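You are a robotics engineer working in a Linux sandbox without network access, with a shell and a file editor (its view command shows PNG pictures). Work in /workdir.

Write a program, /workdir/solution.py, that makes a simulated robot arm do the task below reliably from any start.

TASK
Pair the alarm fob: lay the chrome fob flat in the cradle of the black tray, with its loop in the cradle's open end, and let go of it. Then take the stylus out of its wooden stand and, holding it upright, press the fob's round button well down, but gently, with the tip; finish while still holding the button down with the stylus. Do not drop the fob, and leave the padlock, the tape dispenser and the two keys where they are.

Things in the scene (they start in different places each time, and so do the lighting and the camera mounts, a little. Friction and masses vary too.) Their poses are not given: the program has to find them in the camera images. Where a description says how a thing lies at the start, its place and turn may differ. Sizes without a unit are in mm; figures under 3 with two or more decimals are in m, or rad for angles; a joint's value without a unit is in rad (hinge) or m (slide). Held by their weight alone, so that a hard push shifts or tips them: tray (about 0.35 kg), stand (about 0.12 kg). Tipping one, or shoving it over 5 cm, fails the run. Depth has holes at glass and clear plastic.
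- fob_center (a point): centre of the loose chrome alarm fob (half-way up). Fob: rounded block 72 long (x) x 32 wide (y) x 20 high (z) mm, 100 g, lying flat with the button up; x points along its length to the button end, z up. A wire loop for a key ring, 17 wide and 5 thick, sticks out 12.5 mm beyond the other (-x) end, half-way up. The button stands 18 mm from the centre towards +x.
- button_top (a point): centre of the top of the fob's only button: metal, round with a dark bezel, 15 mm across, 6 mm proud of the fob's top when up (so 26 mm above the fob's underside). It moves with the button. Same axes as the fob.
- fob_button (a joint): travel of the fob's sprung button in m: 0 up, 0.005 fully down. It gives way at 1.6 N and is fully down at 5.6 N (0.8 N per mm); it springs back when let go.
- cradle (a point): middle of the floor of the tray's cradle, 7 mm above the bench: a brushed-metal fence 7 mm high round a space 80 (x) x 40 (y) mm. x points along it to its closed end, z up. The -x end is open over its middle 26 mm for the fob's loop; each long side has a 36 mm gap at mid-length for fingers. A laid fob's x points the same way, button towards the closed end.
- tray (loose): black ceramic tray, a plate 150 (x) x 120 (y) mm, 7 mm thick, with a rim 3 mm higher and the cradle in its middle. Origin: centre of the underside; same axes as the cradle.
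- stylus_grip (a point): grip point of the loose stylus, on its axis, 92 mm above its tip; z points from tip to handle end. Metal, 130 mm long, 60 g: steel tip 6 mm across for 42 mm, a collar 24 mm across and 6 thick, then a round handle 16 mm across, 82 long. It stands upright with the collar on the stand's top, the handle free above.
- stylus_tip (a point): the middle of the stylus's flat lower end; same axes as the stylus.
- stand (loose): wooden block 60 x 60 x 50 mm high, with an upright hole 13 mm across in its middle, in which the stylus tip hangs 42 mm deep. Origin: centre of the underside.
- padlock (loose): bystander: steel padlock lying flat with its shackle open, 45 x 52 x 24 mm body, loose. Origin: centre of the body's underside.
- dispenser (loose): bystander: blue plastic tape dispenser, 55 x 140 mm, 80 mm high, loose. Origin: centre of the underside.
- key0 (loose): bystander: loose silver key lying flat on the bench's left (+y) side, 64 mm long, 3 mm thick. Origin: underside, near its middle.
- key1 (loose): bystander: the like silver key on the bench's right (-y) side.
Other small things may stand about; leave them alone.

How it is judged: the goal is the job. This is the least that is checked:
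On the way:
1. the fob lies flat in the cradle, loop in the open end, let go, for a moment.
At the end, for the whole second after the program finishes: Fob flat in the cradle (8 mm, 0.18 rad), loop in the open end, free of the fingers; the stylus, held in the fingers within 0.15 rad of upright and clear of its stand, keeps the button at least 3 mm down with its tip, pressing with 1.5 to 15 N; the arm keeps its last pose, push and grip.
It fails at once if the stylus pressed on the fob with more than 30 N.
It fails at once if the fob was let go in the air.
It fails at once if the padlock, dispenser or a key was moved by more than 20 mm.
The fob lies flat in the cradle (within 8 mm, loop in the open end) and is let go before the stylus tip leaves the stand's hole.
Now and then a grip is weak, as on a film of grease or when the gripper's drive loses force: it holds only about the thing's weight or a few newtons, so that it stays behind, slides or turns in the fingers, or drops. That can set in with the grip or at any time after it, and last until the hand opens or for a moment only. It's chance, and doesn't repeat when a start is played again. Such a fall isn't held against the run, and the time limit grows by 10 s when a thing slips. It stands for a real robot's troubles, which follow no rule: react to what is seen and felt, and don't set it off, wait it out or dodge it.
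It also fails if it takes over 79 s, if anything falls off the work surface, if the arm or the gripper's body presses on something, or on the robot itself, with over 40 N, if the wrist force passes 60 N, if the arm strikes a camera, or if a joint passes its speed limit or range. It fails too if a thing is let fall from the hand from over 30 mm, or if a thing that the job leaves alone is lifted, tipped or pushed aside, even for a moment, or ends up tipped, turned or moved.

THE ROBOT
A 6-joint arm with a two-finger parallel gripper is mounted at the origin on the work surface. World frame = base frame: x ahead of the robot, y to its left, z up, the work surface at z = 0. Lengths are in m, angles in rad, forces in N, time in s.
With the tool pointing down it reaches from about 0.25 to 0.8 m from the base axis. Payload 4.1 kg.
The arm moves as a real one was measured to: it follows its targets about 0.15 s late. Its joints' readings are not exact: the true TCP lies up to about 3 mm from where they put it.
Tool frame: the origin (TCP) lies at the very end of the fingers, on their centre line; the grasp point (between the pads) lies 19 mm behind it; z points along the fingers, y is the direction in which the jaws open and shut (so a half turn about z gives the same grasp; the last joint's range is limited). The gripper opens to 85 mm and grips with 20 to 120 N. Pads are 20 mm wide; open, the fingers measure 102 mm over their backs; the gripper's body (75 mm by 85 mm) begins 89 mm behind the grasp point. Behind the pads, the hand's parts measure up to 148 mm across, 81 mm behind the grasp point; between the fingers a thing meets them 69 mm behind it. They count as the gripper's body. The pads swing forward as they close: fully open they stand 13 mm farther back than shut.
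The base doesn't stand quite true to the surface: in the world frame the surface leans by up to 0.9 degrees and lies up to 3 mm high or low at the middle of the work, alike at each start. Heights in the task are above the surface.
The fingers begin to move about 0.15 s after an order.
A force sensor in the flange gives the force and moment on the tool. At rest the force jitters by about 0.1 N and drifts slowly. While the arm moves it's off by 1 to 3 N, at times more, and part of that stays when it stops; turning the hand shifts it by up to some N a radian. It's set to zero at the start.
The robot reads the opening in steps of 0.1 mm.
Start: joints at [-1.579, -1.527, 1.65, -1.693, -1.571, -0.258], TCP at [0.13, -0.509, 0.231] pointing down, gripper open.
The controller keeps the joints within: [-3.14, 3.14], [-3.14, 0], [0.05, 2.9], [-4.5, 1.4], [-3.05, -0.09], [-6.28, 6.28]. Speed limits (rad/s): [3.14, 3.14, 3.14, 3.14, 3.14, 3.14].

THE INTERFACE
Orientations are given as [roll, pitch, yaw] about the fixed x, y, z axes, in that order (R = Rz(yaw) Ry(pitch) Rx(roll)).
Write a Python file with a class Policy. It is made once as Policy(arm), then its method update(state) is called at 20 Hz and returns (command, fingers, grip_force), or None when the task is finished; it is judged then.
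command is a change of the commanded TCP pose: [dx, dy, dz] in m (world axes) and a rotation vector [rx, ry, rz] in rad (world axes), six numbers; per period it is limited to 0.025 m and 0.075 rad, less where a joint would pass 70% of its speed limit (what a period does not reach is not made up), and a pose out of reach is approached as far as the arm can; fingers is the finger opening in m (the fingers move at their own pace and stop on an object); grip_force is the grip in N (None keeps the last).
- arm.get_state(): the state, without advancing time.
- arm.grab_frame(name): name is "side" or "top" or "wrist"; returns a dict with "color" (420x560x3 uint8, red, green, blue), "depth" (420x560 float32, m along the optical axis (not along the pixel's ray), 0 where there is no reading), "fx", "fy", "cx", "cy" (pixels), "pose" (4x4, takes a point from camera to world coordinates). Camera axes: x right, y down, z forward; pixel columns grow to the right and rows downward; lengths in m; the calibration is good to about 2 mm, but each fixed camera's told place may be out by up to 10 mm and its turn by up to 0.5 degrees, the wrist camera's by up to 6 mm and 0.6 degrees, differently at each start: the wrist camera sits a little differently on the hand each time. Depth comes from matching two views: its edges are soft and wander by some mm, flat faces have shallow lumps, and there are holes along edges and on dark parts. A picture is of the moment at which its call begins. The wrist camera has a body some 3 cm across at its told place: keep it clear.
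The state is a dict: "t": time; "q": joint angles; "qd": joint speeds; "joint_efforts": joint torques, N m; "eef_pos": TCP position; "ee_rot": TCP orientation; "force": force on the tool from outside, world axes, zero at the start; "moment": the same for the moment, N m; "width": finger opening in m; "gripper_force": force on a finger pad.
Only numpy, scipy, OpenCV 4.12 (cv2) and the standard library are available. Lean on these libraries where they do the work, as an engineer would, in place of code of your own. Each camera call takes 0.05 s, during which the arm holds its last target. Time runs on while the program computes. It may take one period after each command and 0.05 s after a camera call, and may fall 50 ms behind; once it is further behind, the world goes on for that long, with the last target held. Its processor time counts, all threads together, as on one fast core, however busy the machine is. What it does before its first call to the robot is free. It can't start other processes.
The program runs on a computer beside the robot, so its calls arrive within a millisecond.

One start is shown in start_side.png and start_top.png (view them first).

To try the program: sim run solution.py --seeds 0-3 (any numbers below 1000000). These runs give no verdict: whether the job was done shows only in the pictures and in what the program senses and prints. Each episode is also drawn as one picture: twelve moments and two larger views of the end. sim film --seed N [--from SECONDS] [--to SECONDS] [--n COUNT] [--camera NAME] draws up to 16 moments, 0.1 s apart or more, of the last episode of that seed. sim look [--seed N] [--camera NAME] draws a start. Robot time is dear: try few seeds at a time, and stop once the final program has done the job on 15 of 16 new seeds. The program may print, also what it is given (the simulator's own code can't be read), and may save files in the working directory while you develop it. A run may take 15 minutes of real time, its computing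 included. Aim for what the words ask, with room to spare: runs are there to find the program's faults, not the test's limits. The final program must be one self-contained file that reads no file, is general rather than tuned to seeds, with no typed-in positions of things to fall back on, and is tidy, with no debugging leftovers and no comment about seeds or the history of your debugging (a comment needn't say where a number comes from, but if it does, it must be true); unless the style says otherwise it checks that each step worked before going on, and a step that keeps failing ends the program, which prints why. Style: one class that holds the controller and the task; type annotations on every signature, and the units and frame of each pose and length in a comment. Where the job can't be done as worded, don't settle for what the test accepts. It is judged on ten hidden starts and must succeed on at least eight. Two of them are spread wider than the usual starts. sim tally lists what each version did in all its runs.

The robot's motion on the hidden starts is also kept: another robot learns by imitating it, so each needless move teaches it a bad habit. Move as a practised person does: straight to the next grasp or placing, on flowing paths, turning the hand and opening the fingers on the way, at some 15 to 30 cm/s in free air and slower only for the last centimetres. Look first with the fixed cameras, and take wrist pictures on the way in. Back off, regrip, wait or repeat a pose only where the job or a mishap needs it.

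View /workdir/start_side.png

View /workdir/start_top.png

```bash
cd /workdir; ls -la; sim --help; sim run --help; sim look --help; sim film --help; python3 -V; nproc
```

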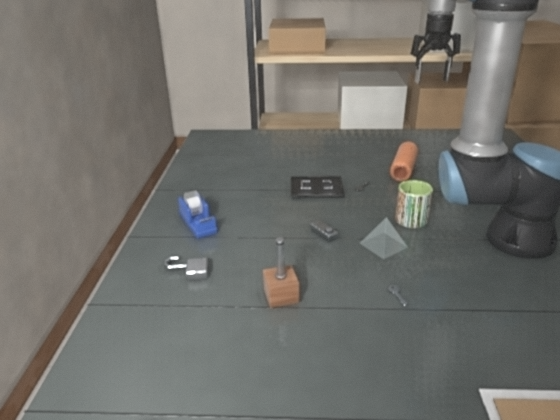

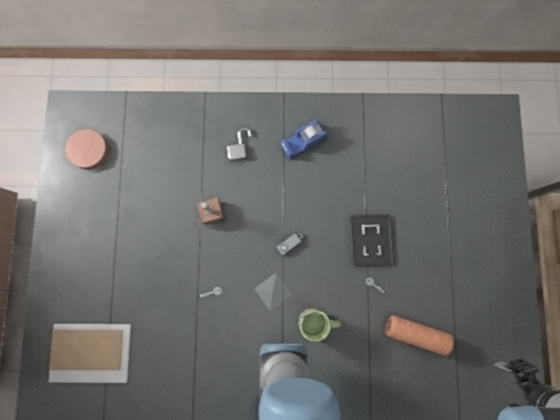

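```text
total 548
drwxr-xr-x  3 agent agent   4096 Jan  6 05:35 .
drwxr-xr-x 23 root  root    4096 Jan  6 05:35 ..
drwxr-xr-x  2 agent agent   4096 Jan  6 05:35 pics
-rw-r--r--  1 agent agent 275051 Jan  1  1970 start_side.png
-rw-r--r--  1 agent agent 267679 Jan  1  1970 start_top.png
usage: sim [-h] {run,look,film,tally} ...

positional arguments:
  {run,look,film,tally}

options:
  -h, --help            show this help message and exit
usage: sim run [-h] [--seeds SEEDS] [--film] program

positional arguments:
  program

options:
  -h, --help     show this help message and exit
  --seeds SEEDS
  --film
usage: sim look [-h] [--seed SEED] [--camera CAMERA]

options:
  -h, --help       show this help message and exit
  --seed SEED
  --camera CAMERA
usage: sim film [-h] [--seed SEED] [--from START] [--to STOP] [--n N]
                [--camera CAMERA]

options:
  -h, --help       show this help message and exit
  --seed SEED
  --from START
  --to STOP
  --n N
  --camera CAMERA
Python 3.13.15
4
```

```bash
cd /workdir; mkdir -p d; cat > cap.py <<'E'
import numpy as np, pickle, time, os
class Policy:
    def __init__(s, arm):
        s.arm=arm
    def update(s, st):
        o={n:s.arm.grab_frame(n) for n in ('top','side','wrist')}
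        o['st']=st
        k=len([f for f in os.listdir('/workdir/d') if f.startswith('c')])
        pickle.dump(o,open('/workdir/d/c%d_%d.pkl'%(k,os.getpid()),'wb'))
        print(k,st)
        for n in ('top','side','wrist'): print(n,{a:b for a,b in o[n].items() if a not in('color','depth')})
        return None
E
time sim run cap.py --seeds 0-1; ls d pics; sim tally
```

```text
seed 0: ran (1.45 s)
  peaks (forces smoothed over 0.04 s; joint_speed as a share of its limit): {'wrist_N': 0.03, 'joint_speed': 0.0}
  printed:
    0 {'t': 0.0, 'q': array([-1.579104, -1.527108,  1.649616, -1.6932  , -1.5708  , -0.25812 ]), 'qd': array([ 4.35166843e-04, -7.85185797e-05, -1.16114161e-03, -5.27804135e-04,
           -8.83439164e-04, -2.09243490e-04]), 'joint_efforts': array([ 4.34805247e-01, -2.52284864e+01, -2.29048332e+01, -2.54322170e+00,
            1.50386275e-02,  1.71181824e-02]), 'eef_pos': array([ 0.12977739, -0.5086872 ,  0.23115494]), 'ee_rot': array([-3.14156957e+00,  1.01808248e-04, -1.32098400e+00]), 'force': array([0., 0., 0.]), 'moment': array([-4.26964389e-05, -6.00752536e-04,  3.63401457e-04]), 'gripper_force': 0.0, 'width': 0.085412}
    top {'fx': 415.1156611067856, 'fy': 415.1156611067856, 'cx': 282.9621668682162, 'cy': 210.49881305185156, 'pose': array([[-0.01008554, -0.98681794,  0.16151975,  0.38806828],
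           [-0.99989425,  0.00826017, -0.0119687 , -0.00792022],
           [ 0.01047675, -0.16162338, -0.9867969 ,  1.21404087],
           [ 0.        ,  0.        ,  0.        ,  1.        ]])}
    side {'fx': 483.6016147499992, 'fy': 483.6016147499992, 'cx': 282.39147555831164, 'cy': 204.1057867861593, 'pose': array([[-0.99673512, -0.06221   ,  0.05146859,  0.5134556 ],
           [-0.07443589,  0.46105054, -0.8842464 ,  0.99435497],
           [ 0.03127935, -0.88519055, -0.46417592,  0.61121483],
           [ 0.        ,  0.        ,  0.        ,  1.        ]])}
    wrist {'fx': 428.04214448154045, 'fy': 428.04214448154045, 'cx': 274.2384183882322, 'cy': 196.48336369513262, 'pose': array([[-9.68760821e-01, -2.38578728e-01, -6.76953704e-02,
             1.31148336e-01],
           [-2.47996110e-01,  9.32665032e-01,  2.61980662e-01,
            -5.92774427e-01],
           [ 6.34091728e-04,  2.70584790e-01, -9.62695938e-01,
             4.18391689e-01],
           [ 0.00000000e+00,  0.00000000e+00,  0.00000000e+00,
             1.00000000e+00]])}
seed 1: ran (1.45 s)
  peaks (forces smoothed over 0.04 s; joint_speed as a share of its limit): {'wrist_N': 0.03, 'joint_speed': 0.0}
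  printed:
    1 {'t': 0.0, 'q': array([-1.579092, -1.527096,  1.649604, -1.693212, -1.5708  , -0.258096]), 'qd': array([-0.0002686 ,  0.00041759, -0.00101104, -0.0001466 ,  0.00107492,
            0.00067875]), 'joint_efforts': array([  0.44410405, -25.28471619, -22.88361007,  -2.53685361,
             0.06242326,   0.03989771]), 'eef_pos': array([ 0.12978342, -0.50869444,  0.23115592]), 'ee_rot': array([-3.14157264e+00,  9.02062690e-05, -1.32099600e+00]), 'force': array([0., 0., 0.]), 'moment': array([0.00696306, 0.00464177, 0.00262376]), 'gripper_force': 0.0, 'width': 0.085412}
    top {'fx': 415.1156611067856, 'fy': 415.1156611067856, 'cx': 282.9621668682162, 'cy': 210.49881305185156, 'pose': array([[-0.01974958, -0.9852031 ,  0.17024925,  0.36579859],
           [-0.99980274,  0.01910204, -0.00544079,  0.00432256],
           [ 0.00210817, -0.17032312, -0.98538601,  1.23204425],
           [ 0.        ,  0.        ,  0.        ,  1.        ]])}
    side {'fx': 483.6016147499992, 'fy': 483.6016147499992, 'cx': 282.39147555831164, 'cy': 204.1057867861593, 'pose': array([[-0.99877128, -0.01635761,  0.04678   ,  0.51328558],
           [-0.04897902,  0.46962158, -0.88150815,  1.00840062],
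           [-0.00754953, -0.88271626, -0.46984572,  0.62599151],
           [ 0.        ,  0.        ,  0.        ,  1.        ]])}
    wrist {'fx': 428.04214448154045, 'fy': 428.04214448154045, 'cx': 274.2384183882322, 'cy': 196.48336369513262, 'pose': array([[-9.68760821e-01, -2.38578728e-01, -6.76953704e-02,
             1.31155953e-01],
           [-2.47996110e-01,  9.32665032e-01,  2.61980662e-01,
            -5.92773401e-01],
           [ 6.34091728e-04,  2.70584790e-01, -9.62695938e-01,
             4.18396304e-01],
           [ 0.00000000e+00,  0.00000000e+00,  0.00000000e+00,
             1.00000000e+00]])}
2 run
d:
c0_883.pkl
c1_881.pkl

pics:
version 1, cap.py: 2 runs, on seeds 0-1; peak wrist force 0 N, highest fall 0 mm, largest shift of a thing to be left alone 0 mm
The program as it stands hasn't run.

real	0m4.986s
user	0m0.034s
sys	0m0.011s
```

```bash
cd /workdir; sed -i 's/        for n in (.top.,.side.,.wrist.): print.*//; s/print(k,st)/print(k,os.getpid())/' cap.py; for s in $(seq 2 15); do sim run cap.py --seeds $s | tail -3|head -2 | tr '\n' ' '; done; ls d pics; sim look --seed 1 --camera wrist
cat > lib.py <<'E'
import numpy as np, pickle, glob, cv2
def load(i): return pickle.load(open(glob.glob('/workdir/d/c%d_*.pkl'%i)[0],'rb'))
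def cloud(f):
    d=f['depth'];v,u=np.mgrid[:d.shape[0],:d.shape[1]]
    p=np.stack([(u-f['cx'])/f['fx']*d,(v-f['cy'])/f['fy']*d,d],-1)
    return p@f['pose'][:3,:3].T+f['pose'][:3,3]
def sv(n,im): cv2.imwrite('/workdir/pics/'+n+'.png',im[...,::-1] if im.ndim==3 else im)
E
python3 -c "
from lib import *
ims=[cv2.resize(load(i)['top']['color'][70:370,100:480],None,fx=1.3,fy=1.3,interpolation=cv2.INTER_CUBIC) for i in range(16)]
sv('a',np.vstack([np.hstack(ims[r*4:r*4+4]) for r in range(4)]))
"
```

View /workdir/pics/a.png

```text
  printed:     2 1175   printed:     3 1315   printed:     4 1455   printed:     5 1595   printed:     6 1735   printed:     7 1875   printed:     8 2015   printed:     9 2155   printed:     10 2295   printed:     11 2435   printed:     12 2575   printed:     13 2715   printed:     14 2855   printed:     15 2995 d:
c0_883.pkl
c10_2295.pkl
c11_2435.pkl
c12_2575.pkl
c13_2715.pkl
c14_2855.pkl
c15_2995.pkl
c1_881.pkl
c2_1175.pkl
c3_1315.pkl
c4_1455.pkl
c5_1595.pkl
c6_1735.pkl
c7_1875.pkl
c8_2015.pkl
c9_2155.pkl

pics:
picture: /workdir/pics/look_1.png
```

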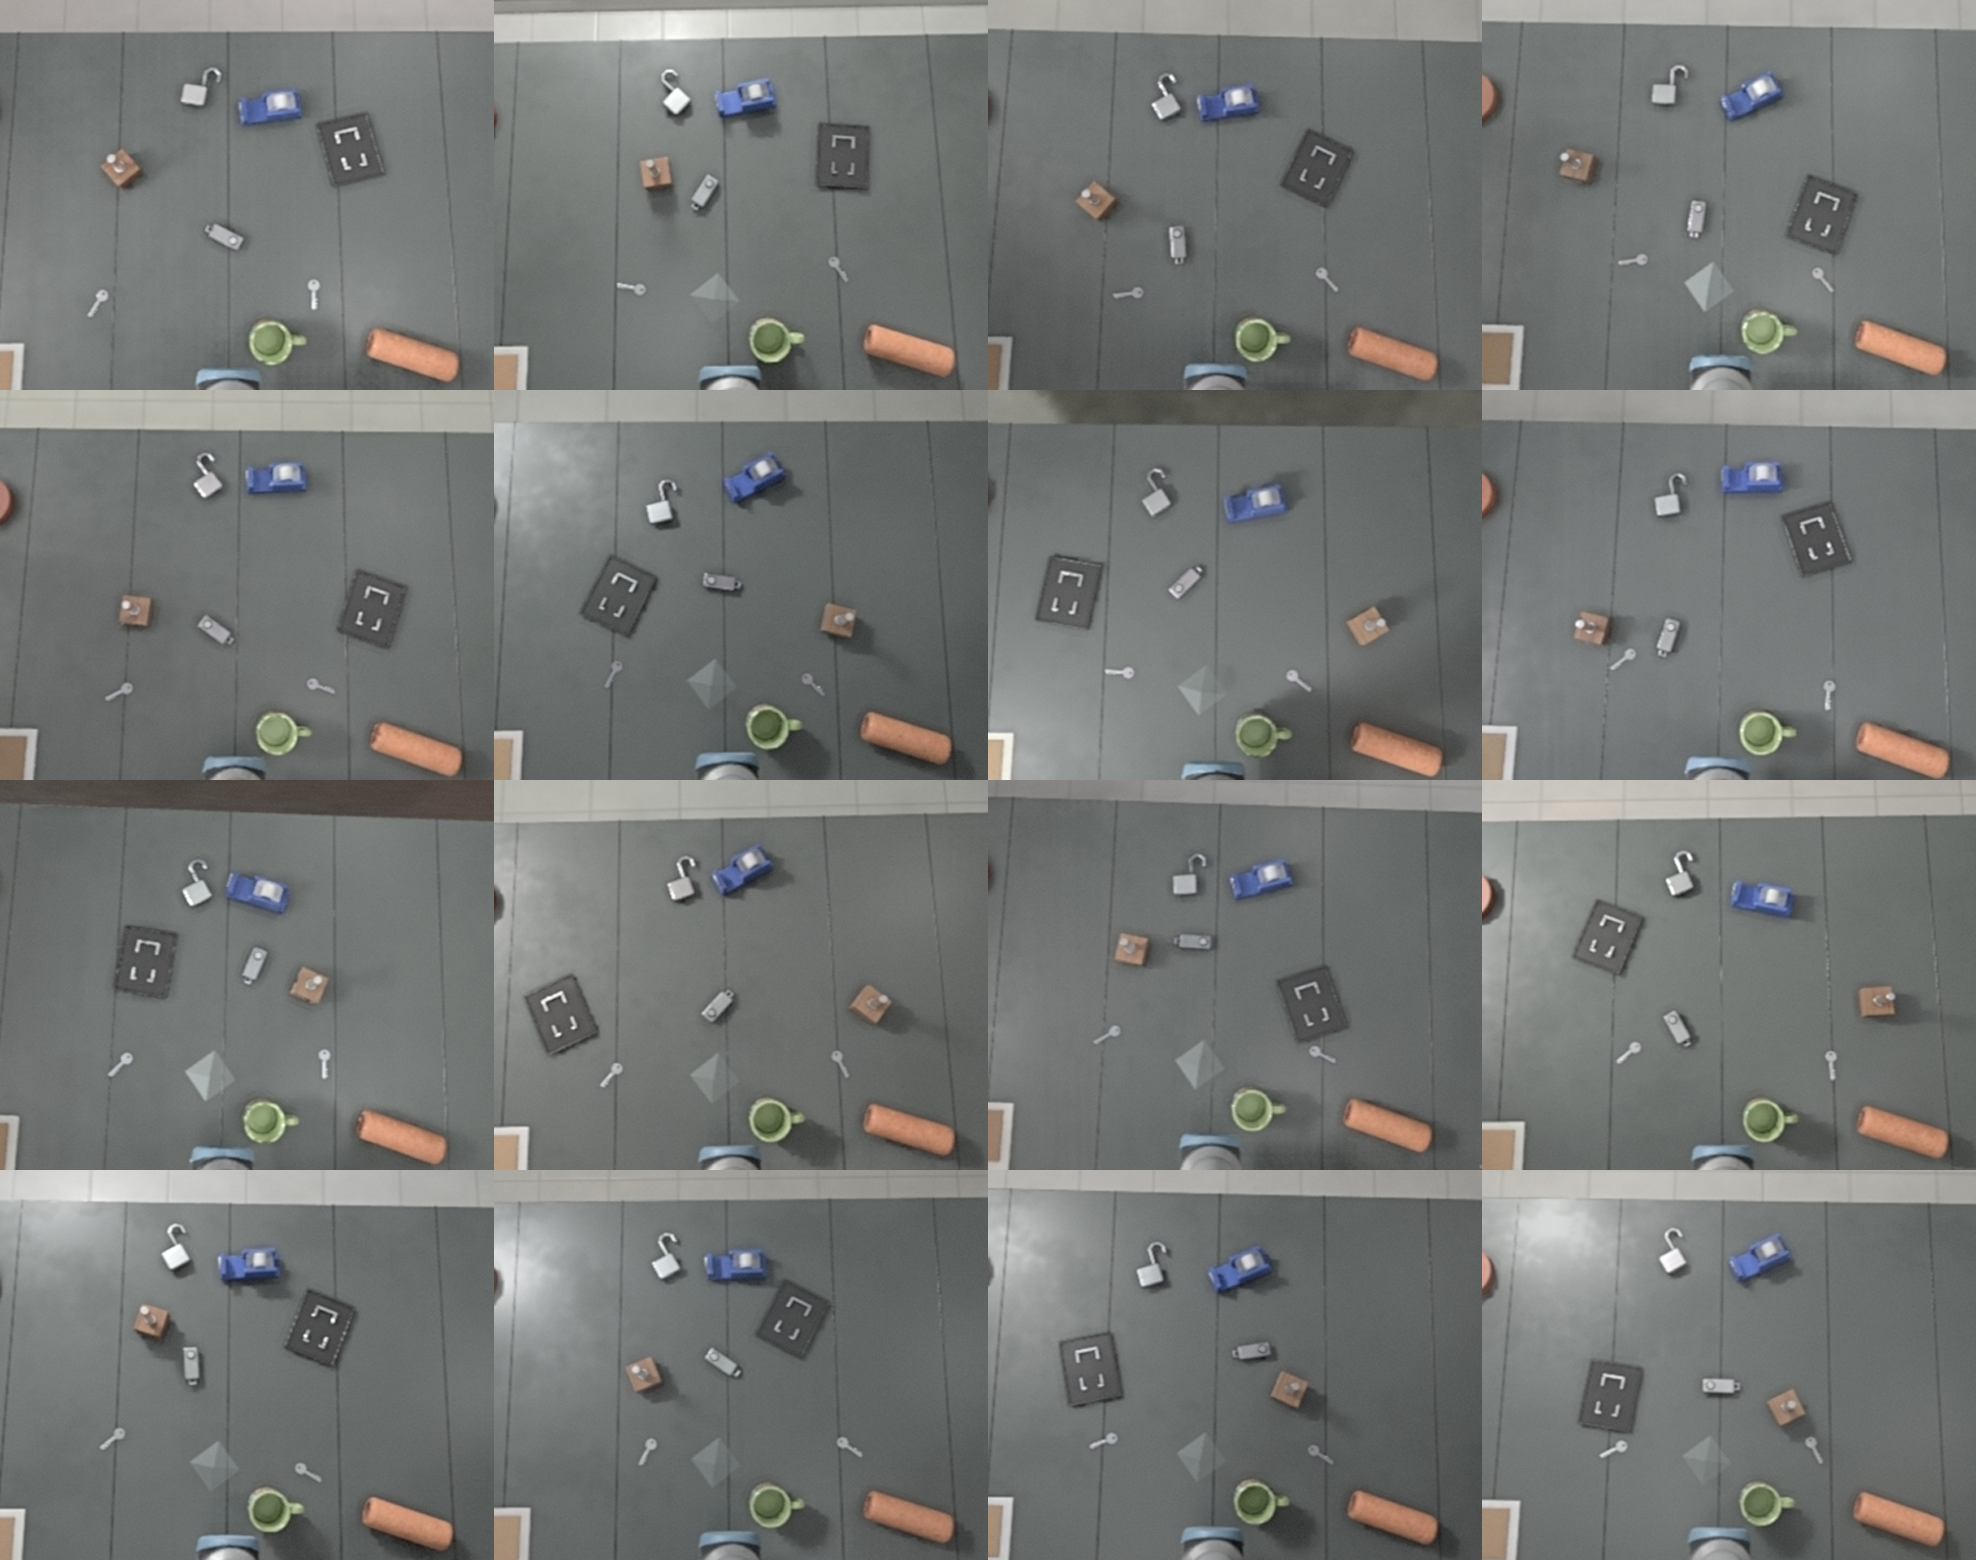

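```bash
cd /workdir; python3 -c "
from lib import *
rows=[]
for i in (1,7,13):
  f=load(i)['top'];P=cloud(f);z=P[...,2]
  h=cv2.applyColorMap(np.clip((z+.015)/.075*255,0,255).astype('u1'),cv2.COLORMAP_TURBO)[...,::-1].copy();h[f['depth']==0]=0
  rows.append(np.hstack([cv2.resize(a[110:330,150:440],None,fx=3,fy=3,interpolation=cv2.INTER_NEAREST) for a in (f['color'],h)]))
sv('a',np.vstack(rows))
f=load(1)['wrist'];sv('b',np.hstack([f['color'],cv2.applyColorMap(np.clip(f['depth']/.6*255,0,255).astype('u1'),cv2.COLORMAP_TURBO)]))
from scipy.spatial.transform import Rotation as R
st=load(1)['st'];T=np.eye(4);T[:3,:3]=R.from_euler('xyz',st['ee_rot']).as_matrix();T[:3,3]=st['eef_pos'];np.set_printoptions(precision=4,suppress=True);print(np.linalg.inv(T)@f['pose'])
"
```

View /workdir/pics/a.png

View /workdir/pics/b.png

```text
[[ 0.0008 -0.9627 -0.2705  0.0818]
 [ 1.      0.0006  0.0008  0.0195]
 [-0.0007 -0.2705  0.9627 -0.1872]
 [ 0.      0.      0.      1.    ]]
```

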